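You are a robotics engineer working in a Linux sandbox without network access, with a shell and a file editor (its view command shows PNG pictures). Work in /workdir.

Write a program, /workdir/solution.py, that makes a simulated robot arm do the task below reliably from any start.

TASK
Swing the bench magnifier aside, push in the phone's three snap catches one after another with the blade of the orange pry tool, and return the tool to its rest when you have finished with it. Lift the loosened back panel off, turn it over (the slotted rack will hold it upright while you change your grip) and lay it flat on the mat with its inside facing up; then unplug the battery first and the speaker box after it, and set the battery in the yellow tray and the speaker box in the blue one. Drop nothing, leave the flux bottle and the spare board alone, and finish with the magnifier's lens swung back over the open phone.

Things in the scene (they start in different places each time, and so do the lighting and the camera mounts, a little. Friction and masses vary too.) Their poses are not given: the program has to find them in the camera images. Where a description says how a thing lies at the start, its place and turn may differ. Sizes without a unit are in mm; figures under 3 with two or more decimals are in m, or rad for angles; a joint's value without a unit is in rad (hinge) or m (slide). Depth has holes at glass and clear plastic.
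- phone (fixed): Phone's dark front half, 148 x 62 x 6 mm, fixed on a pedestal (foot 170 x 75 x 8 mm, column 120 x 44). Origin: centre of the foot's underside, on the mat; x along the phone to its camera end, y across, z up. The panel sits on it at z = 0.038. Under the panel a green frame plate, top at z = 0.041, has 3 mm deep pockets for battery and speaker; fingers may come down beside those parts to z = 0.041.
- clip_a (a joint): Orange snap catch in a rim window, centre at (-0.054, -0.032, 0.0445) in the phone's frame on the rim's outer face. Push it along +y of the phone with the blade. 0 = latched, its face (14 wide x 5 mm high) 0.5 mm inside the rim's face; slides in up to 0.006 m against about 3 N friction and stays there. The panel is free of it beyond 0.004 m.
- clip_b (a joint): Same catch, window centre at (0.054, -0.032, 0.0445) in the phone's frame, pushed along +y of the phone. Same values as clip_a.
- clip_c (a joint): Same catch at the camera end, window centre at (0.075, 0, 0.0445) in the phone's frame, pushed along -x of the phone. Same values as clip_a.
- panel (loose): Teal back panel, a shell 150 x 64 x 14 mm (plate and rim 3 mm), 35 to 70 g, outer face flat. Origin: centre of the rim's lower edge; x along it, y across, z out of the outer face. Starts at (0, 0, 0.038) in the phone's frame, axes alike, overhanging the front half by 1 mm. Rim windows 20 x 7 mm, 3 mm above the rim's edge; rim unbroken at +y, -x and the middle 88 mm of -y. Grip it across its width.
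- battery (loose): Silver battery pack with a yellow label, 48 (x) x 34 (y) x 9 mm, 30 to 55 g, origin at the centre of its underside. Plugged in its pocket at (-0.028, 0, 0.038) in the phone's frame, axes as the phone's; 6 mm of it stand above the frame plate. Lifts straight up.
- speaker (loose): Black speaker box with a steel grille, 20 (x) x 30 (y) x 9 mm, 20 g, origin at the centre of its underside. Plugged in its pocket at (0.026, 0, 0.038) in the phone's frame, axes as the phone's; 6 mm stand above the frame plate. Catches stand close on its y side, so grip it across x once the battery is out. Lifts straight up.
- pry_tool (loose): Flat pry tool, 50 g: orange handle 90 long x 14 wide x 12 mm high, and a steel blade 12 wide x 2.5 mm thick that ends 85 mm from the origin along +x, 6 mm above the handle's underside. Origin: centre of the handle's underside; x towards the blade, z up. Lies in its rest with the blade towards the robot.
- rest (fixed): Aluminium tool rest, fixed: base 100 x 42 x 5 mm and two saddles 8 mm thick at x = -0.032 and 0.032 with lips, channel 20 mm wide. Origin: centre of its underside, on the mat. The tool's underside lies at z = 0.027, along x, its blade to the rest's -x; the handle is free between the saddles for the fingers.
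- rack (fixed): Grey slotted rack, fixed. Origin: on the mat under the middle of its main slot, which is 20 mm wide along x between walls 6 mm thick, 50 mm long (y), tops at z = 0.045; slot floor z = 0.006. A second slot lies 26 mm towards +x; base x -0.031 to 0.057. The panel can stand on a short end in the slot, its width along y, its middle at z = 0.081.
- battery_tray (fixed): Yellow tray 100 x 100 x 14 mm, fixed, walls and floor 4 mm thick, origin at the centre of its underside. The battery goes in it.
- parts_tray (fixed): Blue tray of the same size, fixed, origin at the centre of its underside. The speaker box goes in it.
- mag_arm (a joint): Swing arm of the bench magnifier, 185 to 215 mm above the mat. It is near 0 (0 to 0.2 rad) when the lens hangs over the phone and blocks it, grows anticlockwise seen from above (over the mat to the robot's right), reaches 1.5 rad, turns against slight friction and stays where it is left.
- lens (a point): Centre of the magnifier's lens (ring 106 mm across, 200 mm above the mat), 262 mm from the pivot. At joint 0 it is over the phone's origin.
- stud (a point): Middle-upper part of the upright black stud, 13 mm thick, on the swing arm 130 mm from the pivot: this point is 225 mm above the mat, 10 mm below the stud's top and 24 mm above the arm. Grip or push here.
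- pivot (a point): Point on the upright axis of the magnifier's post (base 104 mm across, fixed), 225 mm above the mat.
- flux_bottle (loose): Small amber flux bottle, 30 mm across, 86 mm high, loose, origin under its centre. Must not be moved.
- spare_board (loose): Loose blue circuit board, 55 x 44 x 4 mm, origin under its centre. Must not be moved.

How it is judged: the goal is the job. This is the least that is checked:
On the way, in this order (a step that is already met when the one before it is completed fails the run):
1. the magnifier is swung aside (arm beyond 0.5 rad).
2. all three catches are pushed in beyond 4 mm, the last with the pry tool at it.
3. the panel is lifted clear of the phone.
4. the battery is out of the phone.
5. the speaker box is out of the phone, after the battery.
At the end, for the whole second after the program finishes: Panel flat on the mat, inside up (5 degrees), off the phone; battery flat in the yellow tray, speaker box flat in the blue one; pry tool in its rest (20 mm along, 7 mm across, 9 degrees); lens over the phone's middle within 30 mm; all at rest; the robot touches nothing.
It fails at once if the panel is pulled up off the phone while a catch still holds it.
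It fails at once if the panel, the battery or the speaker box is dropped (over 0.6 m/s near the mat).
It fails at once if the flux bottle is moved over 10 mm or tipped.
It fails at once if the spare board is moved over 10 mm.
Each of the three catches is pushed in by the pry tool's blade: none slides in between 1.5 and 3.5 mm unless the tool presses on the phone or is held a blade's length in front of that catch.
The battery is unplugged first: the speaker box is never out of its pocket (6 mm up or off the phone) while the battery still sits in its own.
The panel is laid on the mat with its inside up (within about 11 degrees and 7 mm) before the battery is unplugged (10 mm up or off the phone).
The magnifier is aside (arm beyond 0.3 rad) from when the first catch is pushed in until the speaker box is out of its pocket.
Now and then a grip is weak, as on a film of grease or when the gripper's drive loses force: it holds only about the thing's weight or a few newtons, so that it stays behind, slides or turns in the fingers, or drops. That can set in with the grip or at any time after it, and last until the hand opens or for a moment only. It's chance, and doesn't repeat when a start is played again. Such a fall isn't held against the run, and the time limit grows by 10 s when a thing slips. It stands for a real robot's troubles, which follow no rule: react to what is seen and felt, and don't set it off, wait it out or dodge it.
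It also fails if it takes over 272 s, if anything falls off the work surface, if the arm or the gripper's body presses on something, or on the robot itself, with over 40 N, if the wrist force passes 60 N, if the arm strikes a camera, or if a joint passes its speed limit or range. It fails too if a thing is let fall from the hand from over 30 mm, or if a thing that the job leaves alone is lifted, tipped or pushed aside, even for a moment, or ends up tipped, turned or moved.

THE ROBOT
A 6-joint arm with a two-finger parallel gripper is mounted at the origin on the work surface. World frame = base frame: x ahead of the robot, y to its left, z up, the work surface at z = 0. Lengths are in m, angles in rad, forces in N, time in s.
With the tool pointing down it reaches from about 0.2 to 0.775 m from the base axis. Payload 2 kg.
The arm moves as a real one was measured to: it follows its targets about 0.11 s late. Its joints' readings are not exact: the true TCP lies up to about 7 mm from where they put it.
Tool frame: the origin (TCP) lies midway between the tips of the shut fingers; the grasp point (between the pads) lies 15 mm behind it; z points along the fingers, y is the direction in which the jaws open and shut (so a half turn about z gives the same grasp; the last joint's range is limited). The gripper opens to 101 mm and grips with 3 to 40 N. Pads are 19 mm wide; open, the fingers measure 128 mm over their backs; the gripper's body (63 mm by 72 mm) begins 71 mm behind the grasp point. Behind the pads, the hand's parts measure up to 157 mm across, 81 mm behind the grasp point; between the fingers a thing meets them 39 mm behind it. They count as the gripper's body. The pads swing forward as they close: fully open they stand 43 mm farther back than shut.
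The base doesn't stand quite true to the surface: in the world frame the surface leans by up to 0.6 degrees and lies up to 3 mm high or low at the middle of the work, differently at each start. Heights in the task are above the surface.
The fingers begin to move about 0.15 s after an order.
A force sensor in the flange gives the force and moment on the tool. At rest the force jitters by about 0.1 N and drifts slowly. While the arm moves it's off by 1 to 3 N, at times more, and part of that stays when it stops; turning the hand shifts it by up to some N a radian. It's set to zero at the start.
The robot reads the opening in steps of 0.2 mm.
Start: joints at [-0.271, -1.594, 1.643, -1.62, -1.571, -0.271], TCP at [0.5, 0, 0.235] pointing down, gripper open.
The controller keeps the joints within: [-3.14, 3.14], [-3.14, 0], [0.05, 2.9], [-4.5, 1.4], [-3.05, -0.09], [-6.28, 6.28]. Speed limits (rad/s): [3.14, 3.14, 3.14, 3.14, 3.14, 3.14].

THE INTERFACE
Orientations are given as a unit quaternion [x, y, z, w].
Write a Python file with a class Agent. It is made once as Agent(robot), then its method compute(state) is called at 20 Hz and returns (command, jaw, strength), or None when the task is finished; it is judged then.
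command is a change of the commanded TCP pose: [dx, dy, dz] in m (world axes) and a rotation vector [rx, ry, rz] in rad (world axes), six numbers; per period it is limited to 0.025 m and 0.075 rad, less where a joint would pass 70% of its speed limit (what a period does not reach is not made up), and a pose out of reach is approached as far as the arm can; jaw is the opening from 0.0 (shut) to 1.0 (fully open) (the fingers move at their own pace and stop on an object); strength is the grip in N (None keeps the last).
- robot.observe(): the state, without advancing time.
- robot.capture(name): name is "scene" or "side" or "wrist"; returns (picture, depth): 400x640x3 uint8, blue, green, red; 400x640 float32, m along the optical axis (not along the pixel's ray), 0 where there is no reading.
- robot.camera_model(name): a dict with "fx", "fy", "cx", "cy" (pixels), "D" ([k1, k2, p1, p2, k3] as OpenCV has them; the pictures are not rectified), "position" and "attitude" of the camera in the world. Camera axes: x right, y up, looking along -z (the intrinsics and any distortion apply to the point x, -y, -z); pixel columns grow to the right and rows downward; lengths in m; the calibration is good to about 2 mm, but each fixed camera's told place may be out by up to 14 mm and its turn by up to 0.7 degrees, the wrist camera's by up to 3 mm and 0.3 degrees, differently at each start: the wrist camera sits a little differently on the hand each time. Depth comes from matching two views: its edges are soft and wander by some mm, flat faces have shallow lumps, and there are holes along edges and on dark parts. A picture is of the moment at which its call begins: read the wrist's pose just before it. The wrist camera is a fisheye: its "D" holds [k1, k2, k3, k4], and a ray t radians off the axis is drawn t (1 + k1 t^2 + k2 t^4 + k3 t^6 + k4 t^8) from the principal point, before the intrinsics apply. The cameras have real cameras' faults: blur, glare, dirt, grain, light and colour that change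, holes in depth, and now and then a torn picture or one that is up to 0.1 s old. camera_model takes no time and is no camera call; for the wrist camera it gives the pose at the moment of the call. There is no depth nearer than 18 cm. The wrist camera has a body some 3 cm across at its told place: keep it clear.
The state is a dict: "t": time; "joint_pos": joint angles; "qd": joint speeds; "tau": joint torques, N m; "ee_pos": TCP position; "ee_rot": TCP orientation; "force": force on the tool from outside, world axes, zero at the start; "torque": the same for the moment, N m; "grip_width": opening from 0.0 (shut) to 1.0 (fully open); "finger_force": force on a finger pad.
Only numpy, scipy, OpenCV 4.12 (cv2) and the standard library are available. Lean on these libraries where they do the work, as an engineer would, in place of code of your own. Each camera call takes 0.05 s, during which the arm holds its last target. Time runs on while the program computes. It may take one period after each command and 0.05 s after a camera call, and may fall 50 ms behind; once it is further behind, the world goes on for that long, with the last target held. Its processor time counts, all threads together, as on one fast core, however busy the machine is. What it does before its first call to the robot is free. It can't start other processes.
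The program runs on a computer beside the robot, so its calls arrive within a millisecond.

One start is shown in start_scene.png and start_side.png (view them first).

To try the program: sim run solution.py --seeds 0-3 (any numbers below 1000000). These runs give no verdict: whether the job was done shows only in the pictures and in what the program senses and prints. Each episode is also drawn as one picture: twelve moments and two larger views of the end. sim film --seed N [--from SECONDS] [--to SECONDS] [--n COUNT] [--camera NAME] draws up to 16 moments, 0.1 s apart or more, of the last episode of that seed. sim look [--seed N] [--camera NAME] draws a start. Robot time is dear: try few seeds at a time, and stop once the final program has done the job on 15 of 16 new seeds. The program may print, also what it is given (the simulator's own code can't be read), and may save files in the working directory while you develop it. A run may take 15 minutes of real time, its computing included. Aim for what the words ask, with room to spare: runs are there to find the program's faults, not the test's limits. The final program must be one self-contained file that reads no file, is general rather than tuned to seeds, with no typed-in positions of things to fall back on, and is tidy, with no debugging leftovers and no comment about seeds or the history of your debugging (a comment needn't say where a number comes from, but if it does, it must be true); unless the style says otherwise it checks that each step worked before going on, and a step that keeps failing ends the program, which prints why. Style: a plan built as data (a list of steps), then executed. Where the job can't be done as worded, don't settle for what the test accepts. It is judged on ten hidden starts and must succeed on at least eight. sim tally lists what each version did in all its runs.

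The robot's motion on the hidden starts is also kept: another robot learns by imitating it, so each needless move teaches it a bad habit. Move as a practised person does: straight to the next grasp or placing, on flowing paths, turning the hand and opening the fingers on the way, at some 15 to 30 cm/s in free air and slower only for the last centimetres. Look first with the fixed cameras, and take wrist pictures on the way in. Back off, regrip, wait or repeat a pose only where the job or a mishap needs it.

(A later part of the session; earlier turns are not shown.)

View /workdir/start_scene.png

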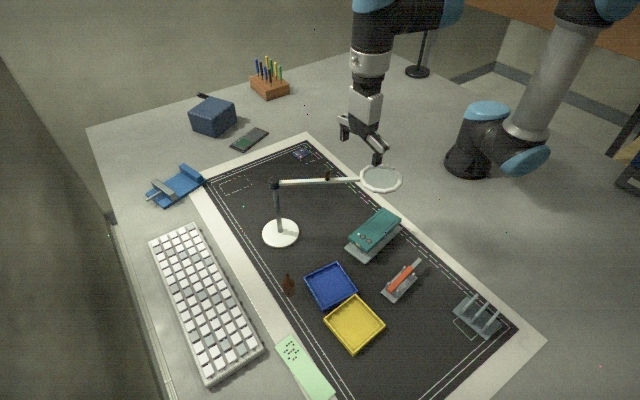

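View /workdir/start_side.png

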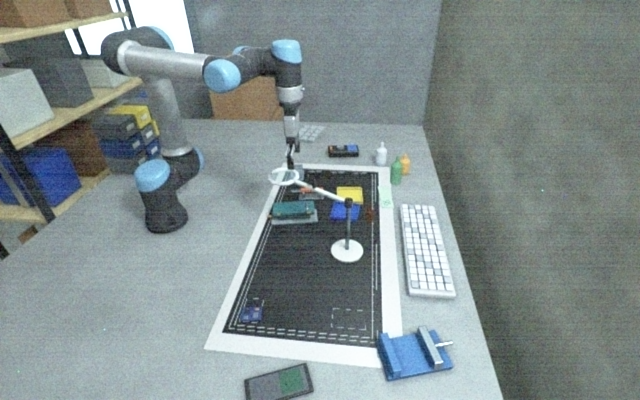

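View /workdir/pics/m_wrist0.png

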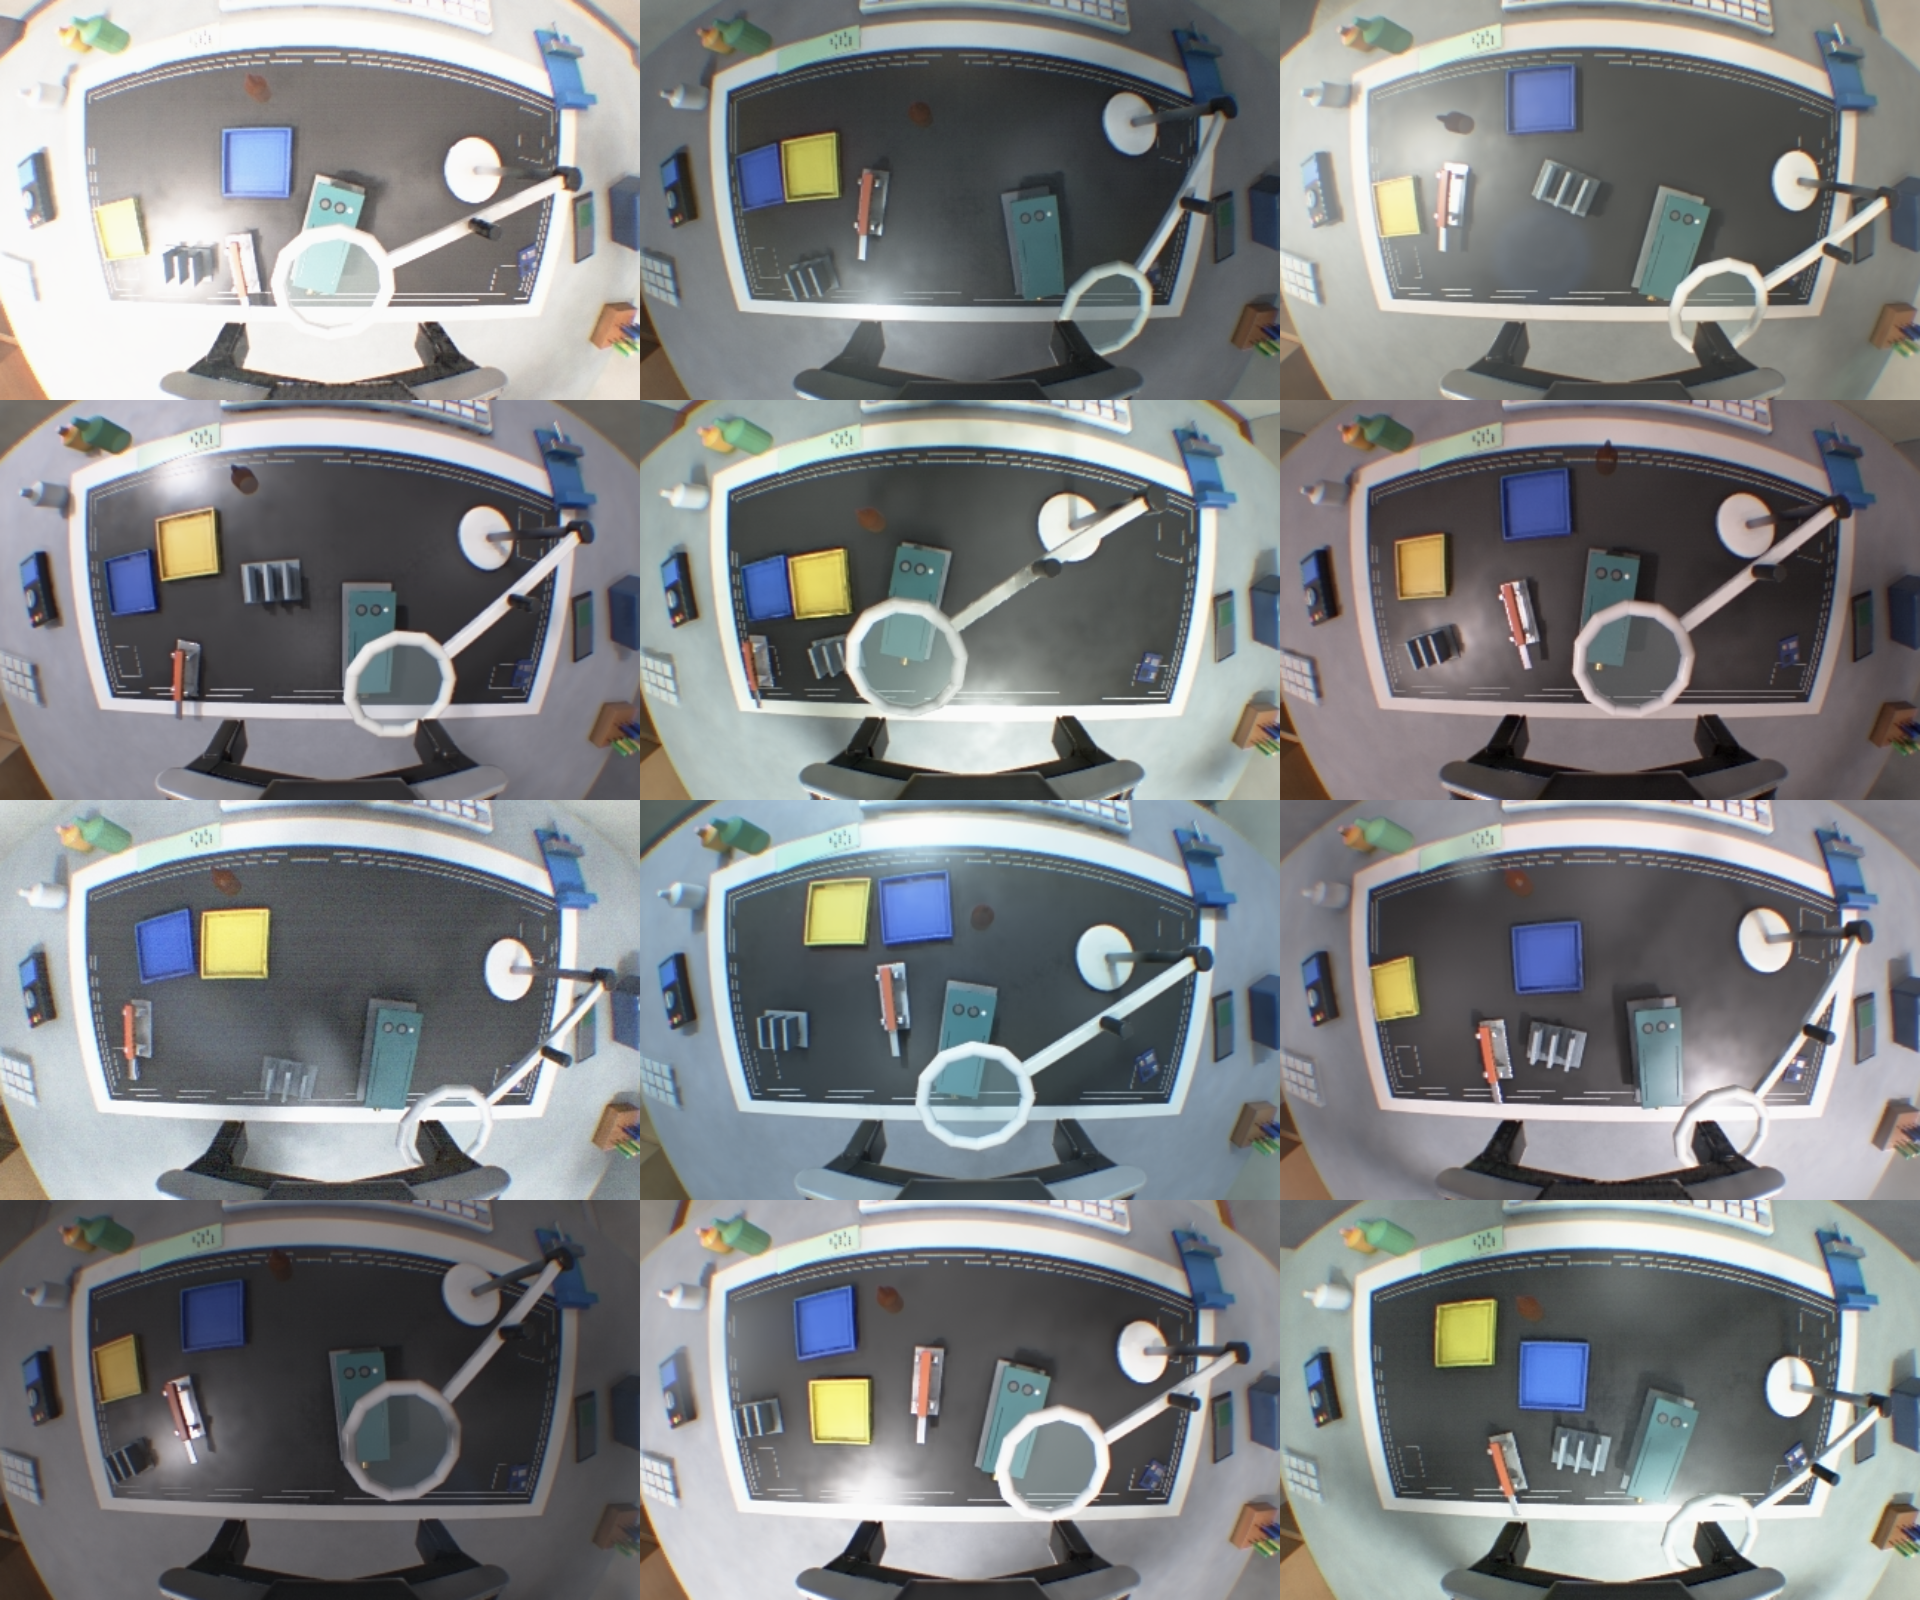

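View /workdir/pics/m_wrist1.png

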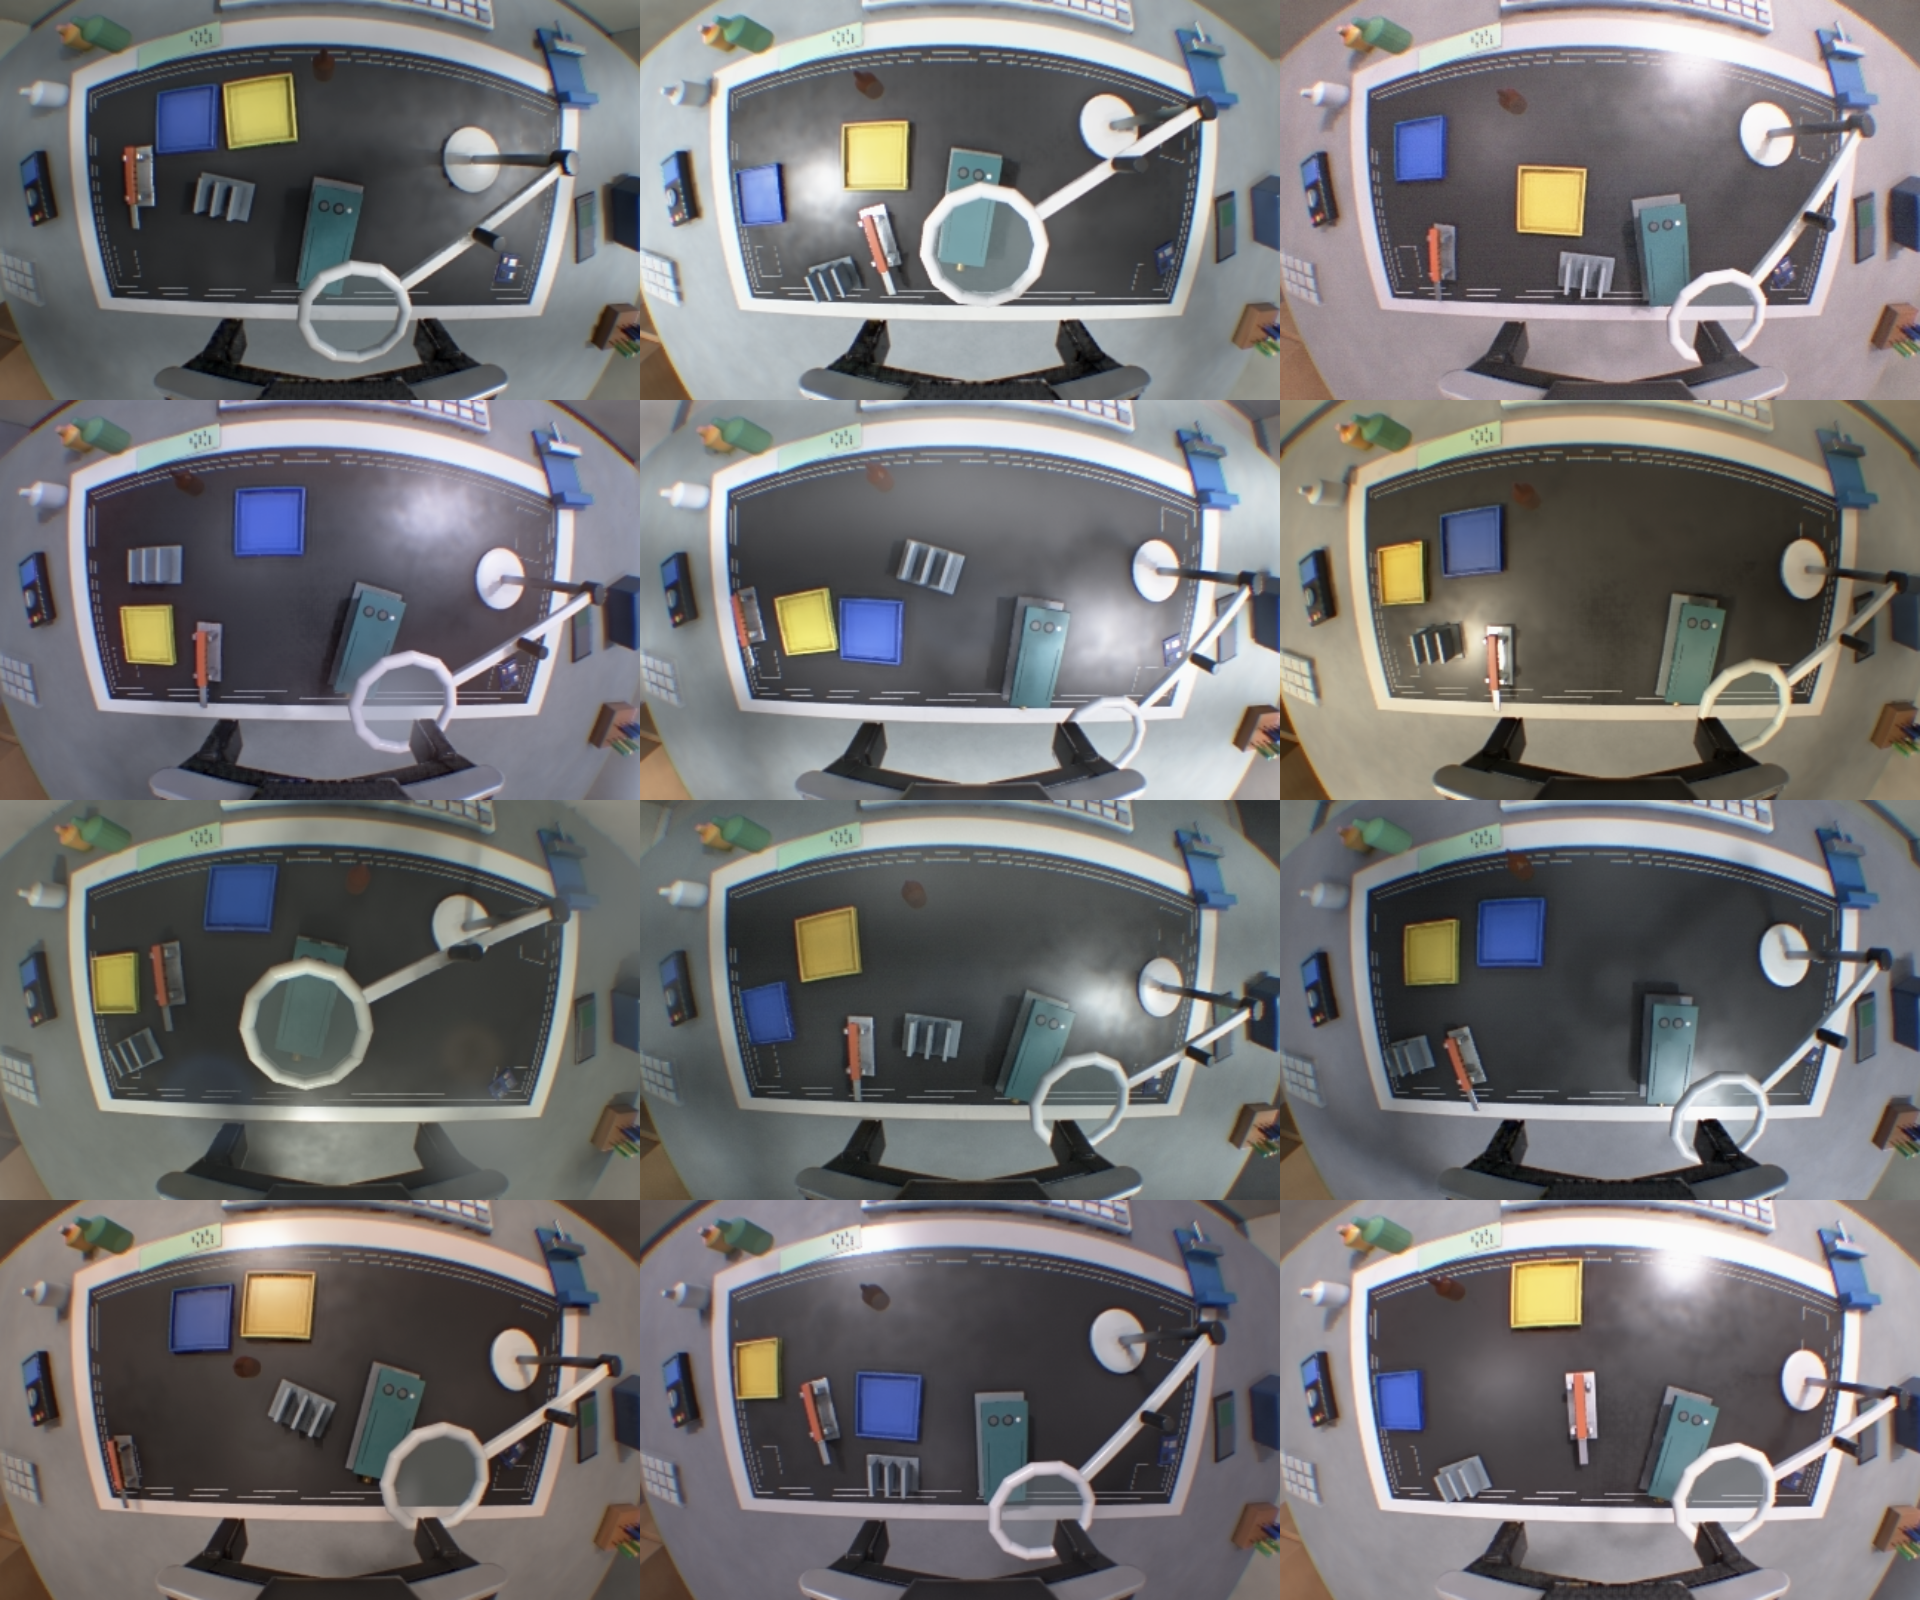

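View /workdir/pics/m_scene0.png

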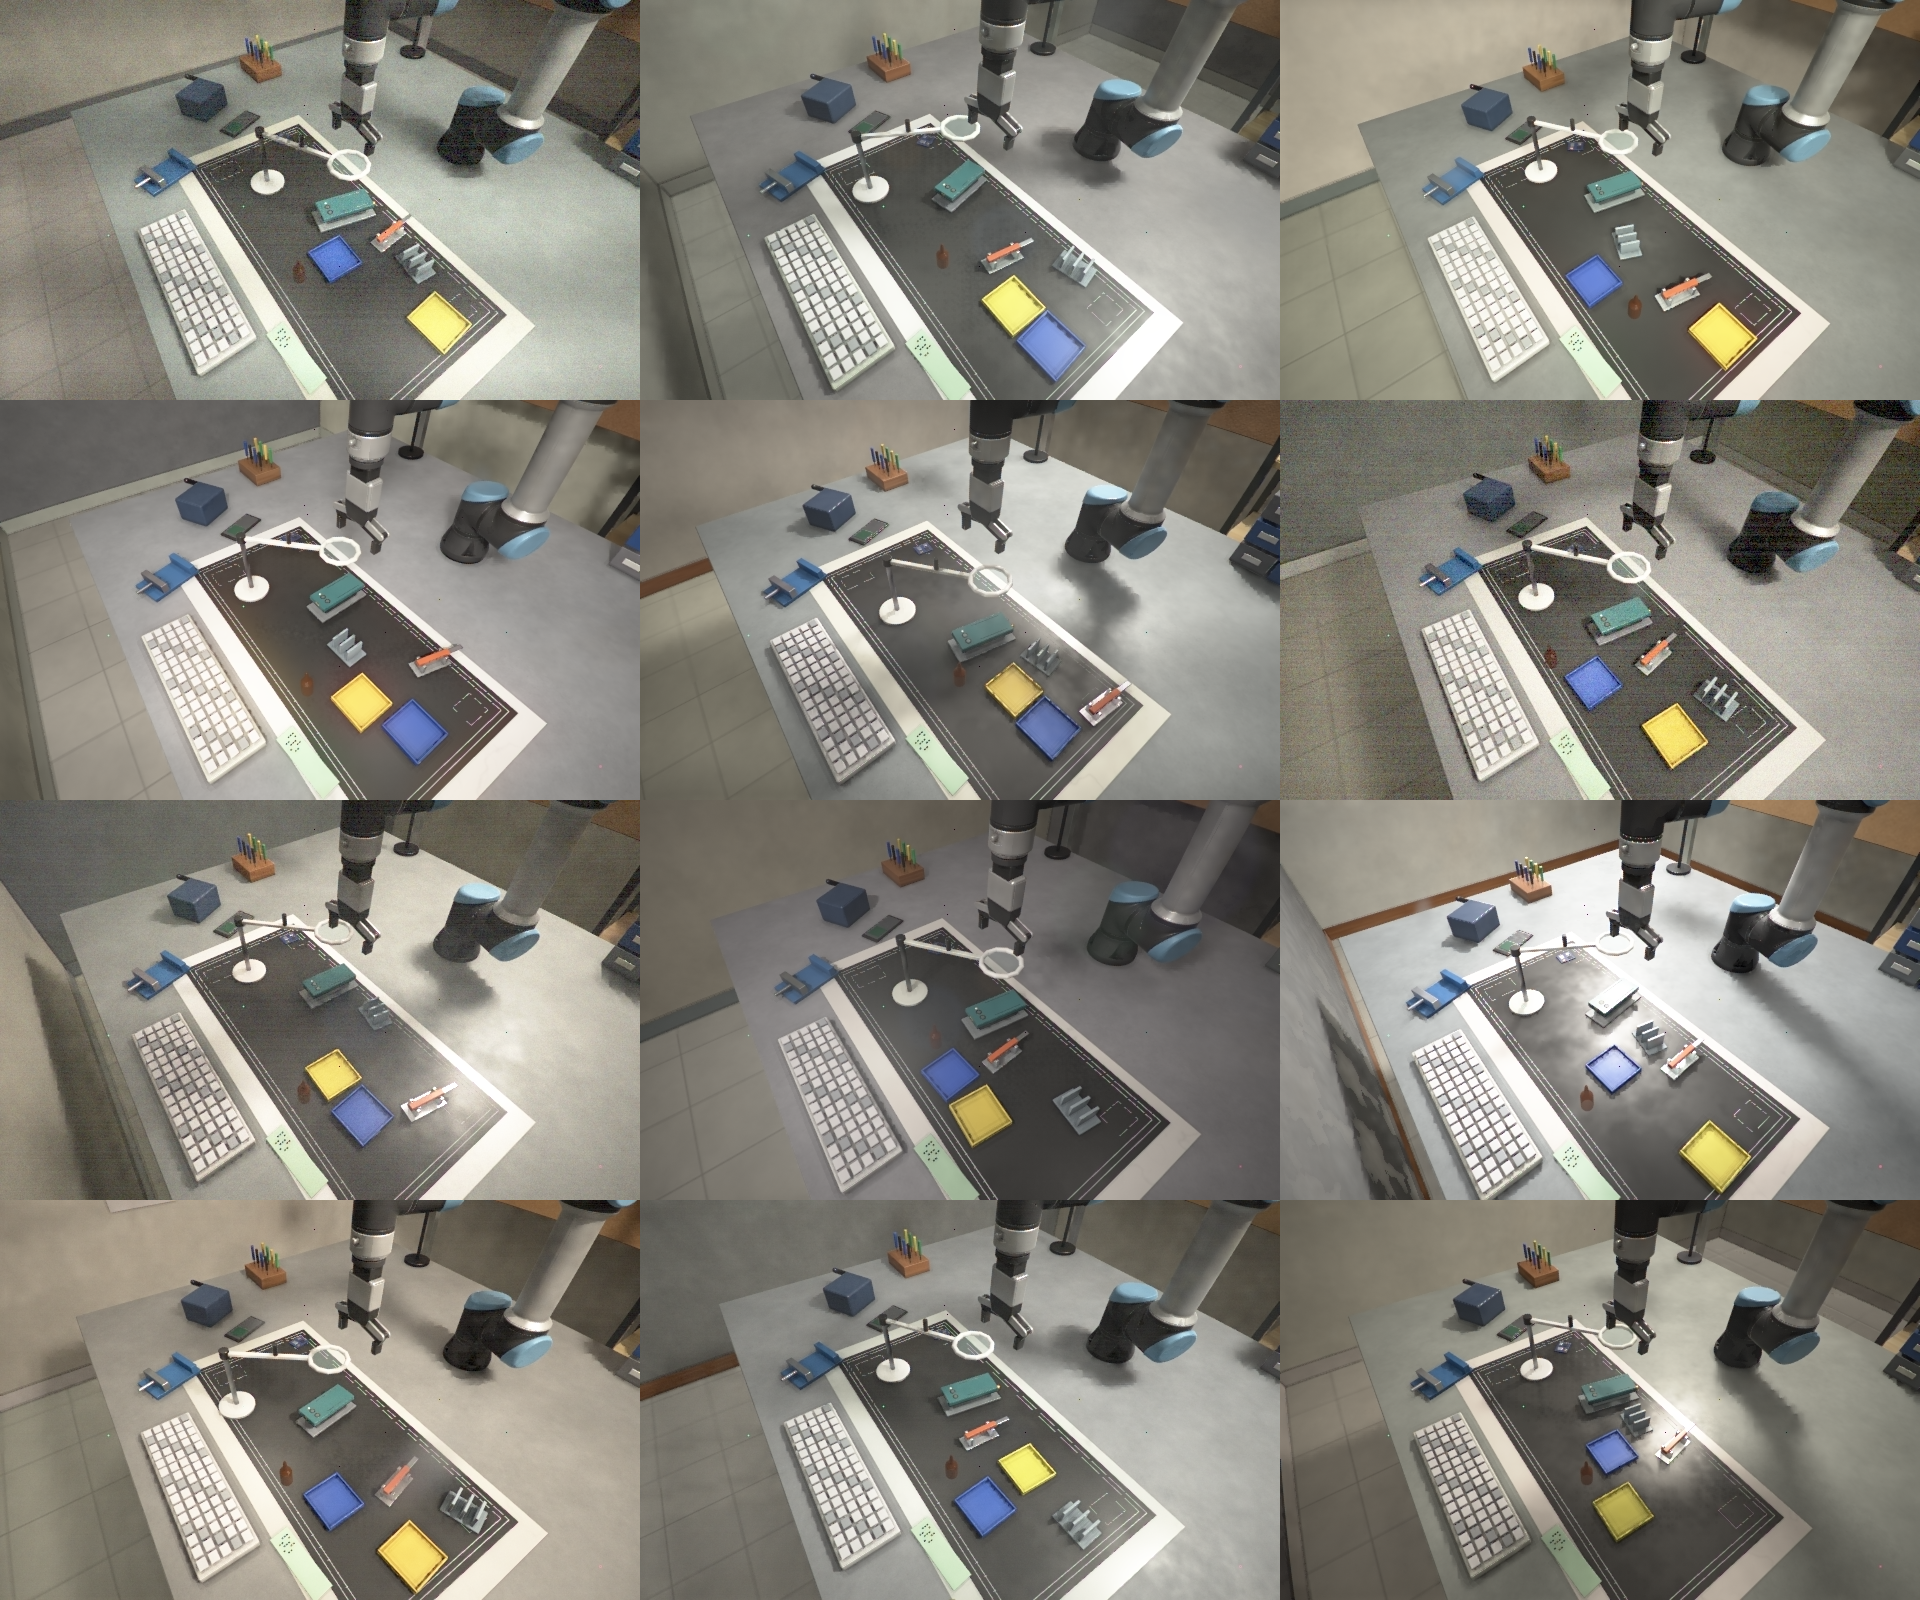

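```bash
cd /workdir; cat > dev/geo.py <<'E'
import pickle,numpy as np,cv2
from scipy.spatial.transform import Rotation as Rot
_r={}
def K(m): return np.array([[m['fx'],0,m['cx']],[0,m['fy'],m['cy']],[0,0,1.]])
def rays(m):
    k=m['fx']
    if k not in _r:
        uv=np.stack(np.meshgrid(np.arange(640.),np.arange(400.)),-1).reshape(-1,1,2)
        if len(m['D'])==4: n=cv2.fisheye.undistortPoints(uv,K(m),np.array(m['D']))
        else: n=cv2.undistortPoints(uv,K(m),np.array(m['D']))
        _r[k]=np.dstack([n.reshape(400,640,2),np.ones((400,640))])
    return _r[k]
def Rm(m): return Rot.from_quat(m['attitude']).as_matrix()@np.diag([1,-1,-1])
def cloud(m,d): return (rays(m)*d[...,None])@Rm(m).T+m['position']
def proj(m,P):
    c=((np.asarray(P,float).reshape(-1,3)-m['position'])@Rm(m))
    if len(m['D'])==4: return cv2.fisheye.projectPoints(c[None],np.zeros(3),np.zeros(3),K(m),np.array(m['D']))[0].reshape(-1,2)
    return cv2.projectPoints(c,np.zeros(3),np.zeros(3),K(m),np.array(m['D']))[0].reshape(-1,2)
def top(m,im,d,res=.002,x0=.25,x1=.85,y0=-.5,y1=.5,zmax=.25):
    P=cloud(m,d); ok=(d>0)&(P[...,2]<zmax); P=P[ok]; c=im[ok]
    H,W=int((x1-x0)/res),int((y1-y0)/res)
    i=((x1-P[:,0])/res).astype(int); j=((y1-P[:,1])/res).astype(int)
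    o=(i>=0)&(i<H)&(j>=0)&(j<W); i,j,P,c=i[o],j[o],P[o],c[o]
    s=np.argsort(P[:,2]); h=np.full((H,W),-1.); C=np.zeros((H,W,3),np.uint8)
    h[i[s],j[s]]=P[s,2]; C[i[s],j[s]]=c[s]
    return h,C
def hcol(h,a=-.01,b=.07):
    o=cv2.applyColorMap(np.clip((h-a)/(b-a)*255,0,255).astype(np.uint8),cv2.COLORMAP_TURBO); o[h<=-.5]=0; return o
E
cat > dev/v1.py <<'E'
import sys; sys.path.insert(0,'dev')
from geo import *
rows=[]
for s in [1,8]:
    D=pickle.load(open(f'data/start_{s}.pkl','rb'))
    r=[];r2=[]
    for n in ['scene','side','wrist']:
        m,im,d=D[n][0]; P=cloud(m,d); z=P[...,2].copy(); z[d==0]=-1
        r.append(hcol(z)); h,C=top(m,im,d,res=.003125,x0=.2,x1=.825); r2.append(cv2.resize(hcol(h),(640,400),interpolation=0))
    rows+= [np.hstack(r),np.hstack(r2)]
cv2.imwrite('pics/v.png',np.vstack(rows))
E
python3 dev/v1.py
```

View /workdir/pics/v.png

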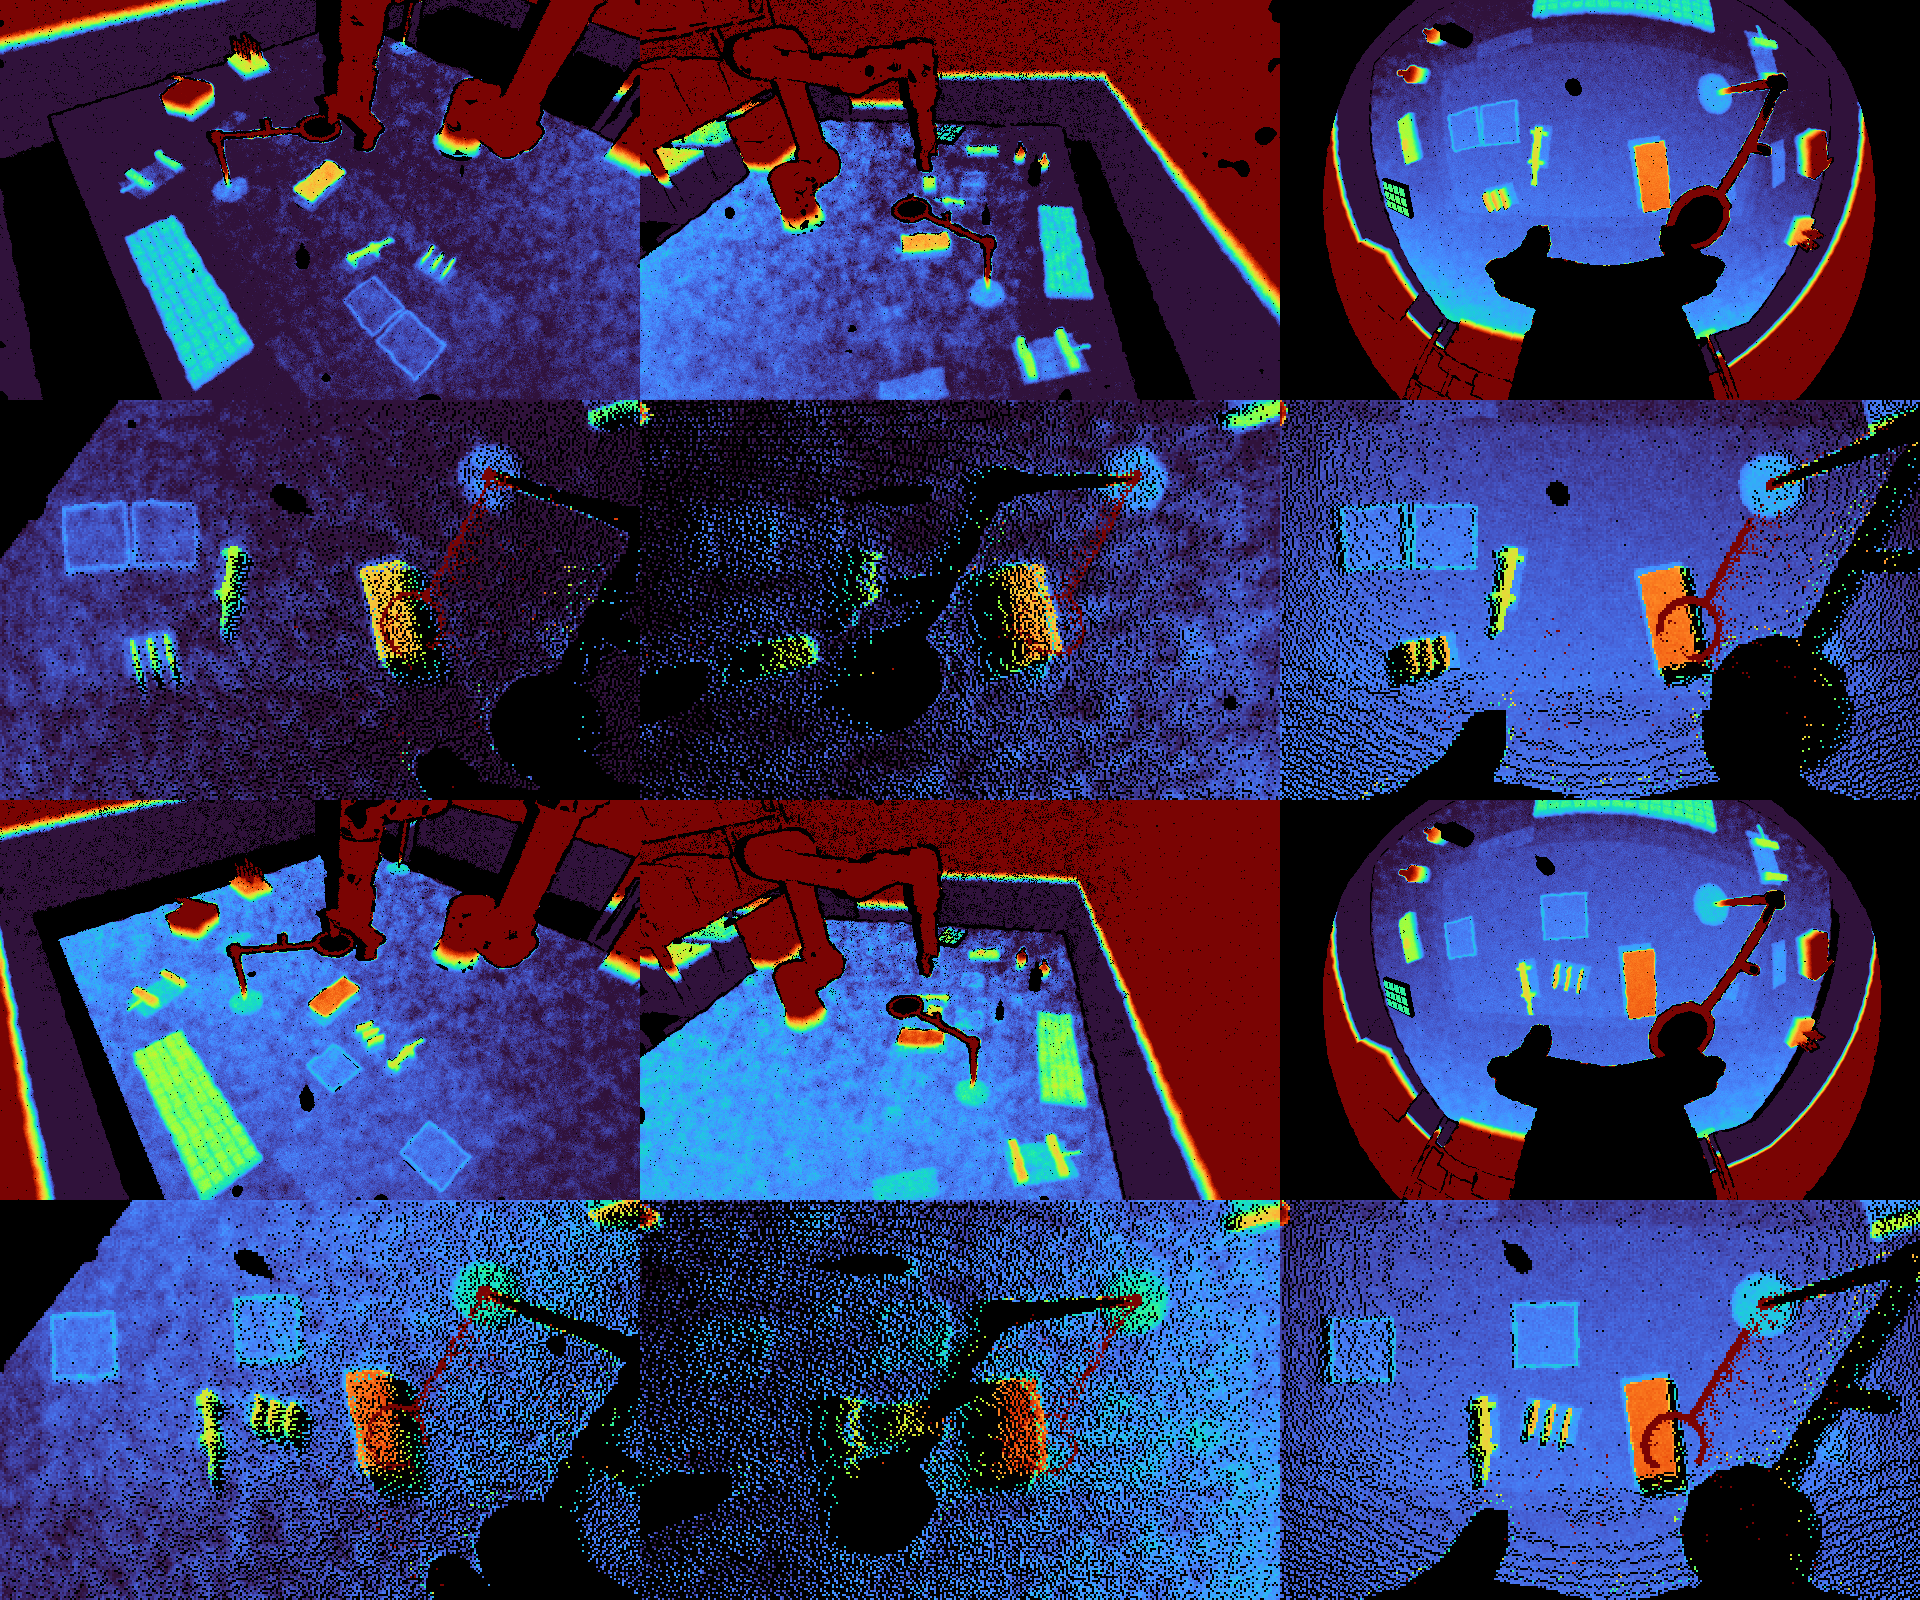

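```bash
cd /workdir; cat > dev/v2.py <<'E'
import sys; sys.path.insert(0,'dev')
from geo import *
def ortho(m,im,z,res=.0015,x0=.25,x1=.85,y0=-.48,y1=.48):
    X,Y=np.meshgrid(np.arange(x1,x0,-res),np.arange(y1,y0,-res),indexing='ij')
    uv=proj(m,np.dstack([X,Y,X*0+z])).reshape(*X.shape,2).astype(np.float32)
    return cv2.remap(im,uv,None,cv2.INTER_CUBIC)
rows=[]
for s in [2,10]:
    D=pickle.load(open(f'data/start_{s}.pkl','rb'))
    rows.append(np.hstack([ortho(*D[n][0][:2],0) for n in ['scene','side','wrist']]))
D=pickle.load(open(f'data/start_2.pkl','rb'))
im=D['wrist'][0][1]
a=cv2.resize(im[100:220,190:430],None,fx=8,fy=8,interpolation=cv2.INTER_CUBIC)
W=min(a.shape[1],rows[0].shape[1])
cv2.imwrite('pics/v.png',np.vstack([r[:,:W] for r in rows+[a]]))
# FK check
q=D['state']['joint_pos']
d=[.1625,0,0,.1333,.0997,.0996];a=[0,-.425,-.3922,0,0,0];al=[np.pi/2,0,0,np.pi/2,-np.pi/2,0]
T=np.diag([-1.,-1,1,1])
for i in range(6):
    c,s,ca,sa=np.cos(q[i]),np.sin(q[i]),np.cos(al[i]),np.sin(al[i])
    T=T@np.array([[c,-s*ca,s*sa,a[i]*c],[s,c*ca,-c*sa,a[i]*s],[0,sa,ca,d[i]],[0,0,0,1]]); print(T[:3,3].round(4))
print(T.round(4),D['state']['ee_pos'])
for s in range(24):
    D=pickle.load(open(f'data/start_{s}.pkl','rb')); o=[]
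    for k in (0,1):
        m,im,d=D['wrist'][k]; P=cloud(m,d)[d>0]
        P=P[(abs(P[:,0]-.55)<.2)&(abs(P[:,1])<.38)&(abs(P[:,2])<.02)]
        A=np.c_[P[:,0]-.55,P[:,1],np.ones(len(P))]; ok=np.ones(len(P),bool)
        for t in (.01,.005,.003,.002,.002):
            c=np.linalg.lstsq(A[ok],P[ok,2],rcond=None)[0]; r=P[:,2]-A@c; ok=abs(r)<t
        o+=[np.degrees(c[0]),np.degrees(c[1]),c[2]*1e3,r[ok].std()*1e3]
    print(s,np.round(o,2))
E
python3 dev/v2.py
```

View /workdir/pics/v.png

```text
[0.     0.     0.1625]
[-0.0095  0.0026  0.5874]
[ 0.3679 -0.1023  0.568 ]
[0.4037 0.0261 0.568 ]
[ 0.4997 -0.0006  0.568 ]
[ 0.4997 -0.0006  0.4684]
[[ 0.000e+00 -1.000e+00 -0.000e+00  4.997e-01]
 [-1.000e+00 -0.000e+00 -0.000e+00 -6.000e-04]
 [ 0.000e+00  0.000e+00 -1.000e+00  4.684e-01]
 [ 0.000e+00  0.000e+00  0.000e+00  1.000e+00]] [4.99989022e-01 1.98728369e-05 2.34982189e-01]
0 [-0.5   0.73  2.45  0.86 -0.5   0.73  2.46  0.86]
1 [-0.97  0.21 -2.07  0.85 -0.97  0.21 -2.03  0.86]
2 [-0.29  0.42 -1.63  0.85 -0.28  0.42 -1.62  0.86]
3 [ 0.07  0.46 -2.23  0.86  0.07  0.46 -2.26  0.86]
4 [-0.86  0.15 -1.07  0.86 -0.85  0.15 -1.07  0.86]
5 [-0.39  0.63 -4.06  0.86 -0.38  0.62 -4.06  0.87]
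6 [-0.92  0.38  3.94  0.85 -0.93  0.37  3.94  0.85]
7 [-0.31  0.59  0.14  0.87 -0.29  0.6   0.15  0.87]
8 [-0.68 -0.06 -0.82  0.86 -0.69 -0.05 -0.81  0.86]
9 [-0.6  -0.07 -1.58  0.87 -0.61 -0.07 -1.57  0.87]
10 [-0.82  0.55 -1.7   0.86 -0.81  0.54 -1.72  0.86]
11 [-0.28 -0.28 -5.76  0.86 -0.27 -0.28 -5.75  0.86]
12 [-0.05  0.02  1.13  0.86 -0.06  0.02  1.13  0.86]
13 [-0.57  0.18  0.63  0.86 -0.57  0.18  0.66  0.87]
14 [-0.1   0.06 -2.17  0.86 -0.11  0.06 -2.19  0.86]
15 [-0.57  0.71 -2.35  0.86 -0.57  0.71 -2.36  0.86]
16 [-0.62 -0.16  2.18  0.86 -0.62 -0.17  2.17  0.85]
17 [-0.27  0.47  0.78  0.86 -0.27  0.47  0.77  0.86]
18 [0.06 0.22 2.16 0.86 0.07 0.23 2.14 0.86]
19 [ 0.11  0.43 -2.73  0.86  0.11  0.43 -2.75  0.86]
20 [-0.25 -0.09 -0.36  0.86 -0.26 -0.09 -0.38  0.86]
21 [-0.87 -0.24  0.78  0.86 -0.86 -0.24  0.78  0.86]
22 [-0.55 -0.01 -3.18  0.86 -0.55 -0.02 -3.2   0.86]
23 [-0.37 -0.24  4.38  0.86 -0.37 -0.24  4.37  0.86]
```

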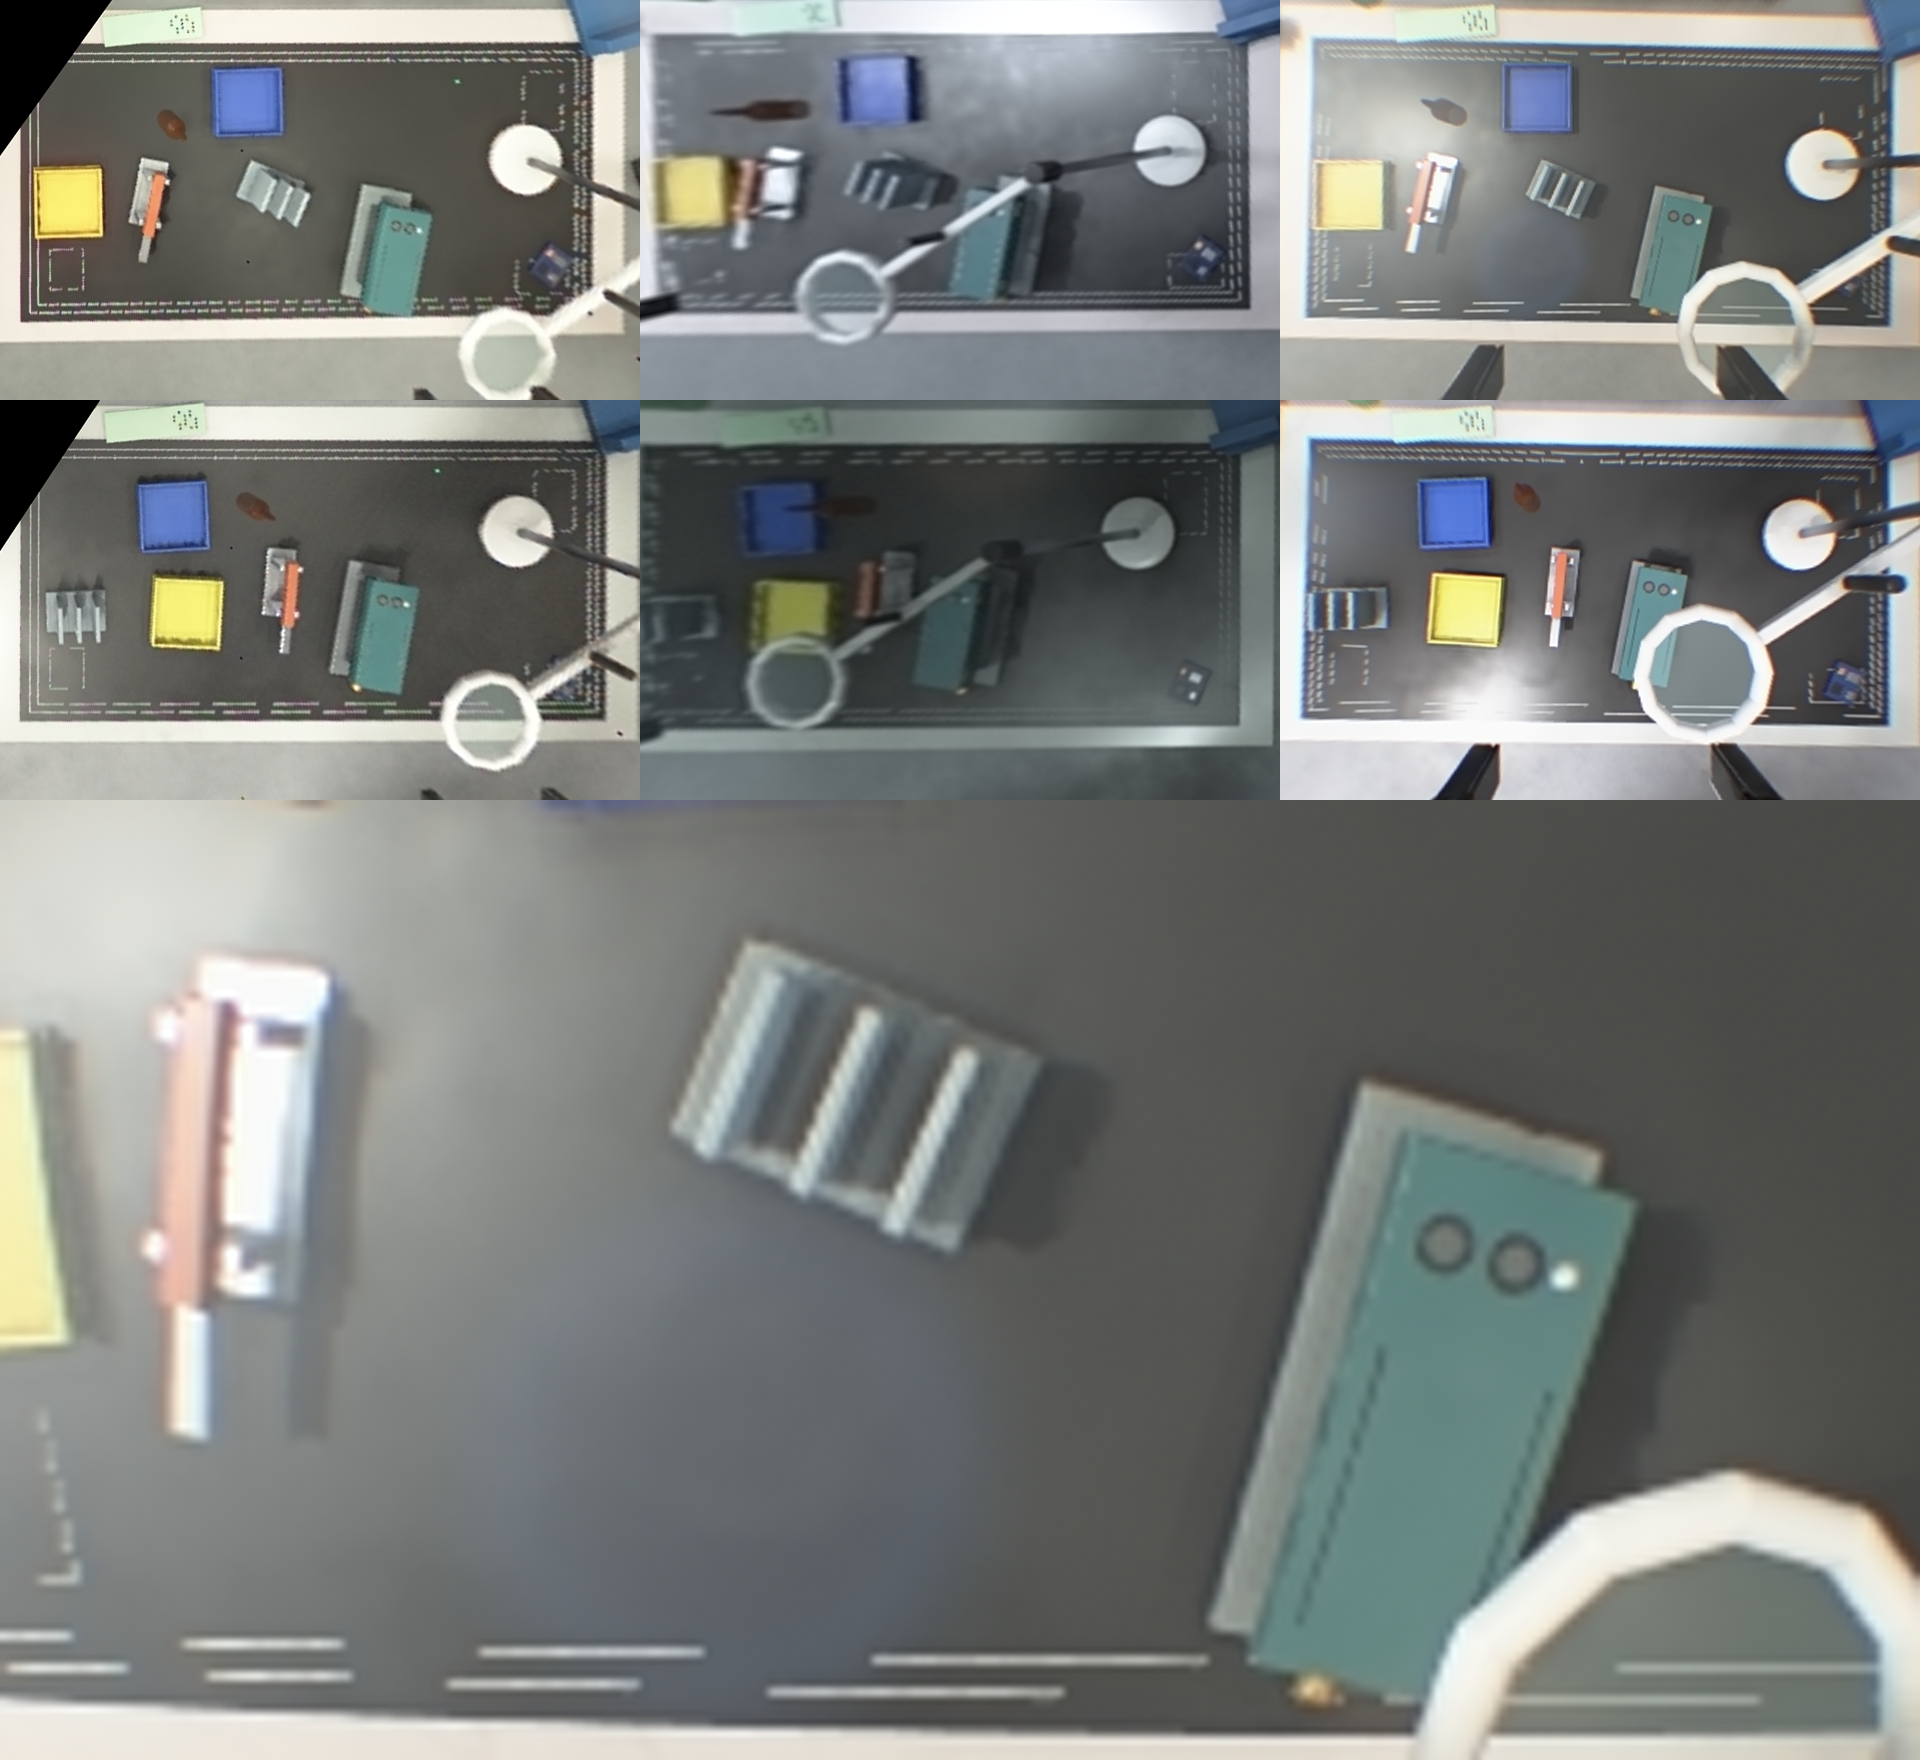

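```bash
cd /workdir; cat > dev/ca.py <<'E'
import sys; sys.path.insert(0,'dev')
from geo import *
for s in range(0,24,3):
    D=pickle.load(open(f'data/start_{s}.pkl','rb')); im=D['wrist'][0][1].astype(np.float32); o=[]
    hp=lambda a: cv2.GaussianBlur(a,(0,0),1.5)-cv2.GaussianBlur(a,(0,0),4)
    for ch in (0,2):
        b=[]
        ks=np.arange(-.015,.0151,.001)
        for k in ks:
            w=cv2.warpAffine(im[...,ch],cv2.getRotationMatrix2D((319.5,199.5),0,1+k),(640,400),flags=cv2.INTER_CUBIC)
            b.append(np.corrcoef(hp(w)[20:230,140:500].ravel(),hp(im[...,1])[20:230,140:500].ravel())[0,1])
        o.append(ks[np.argmax(b)])
    print(s,np.round(o,4))
E
python3 dev/ca.py
```

```text
0 [ 0.004 -0.004]
3 [ 0.004 -0.004]
6 [ 0.004 -0.004]
9 [ 0.004 -0.004]
12 [ 0.004 -0.004]
15 [ 0.004 -0.004]
18 [ 0.005 -0.004]
21 [ 0.004 -0.004]
```

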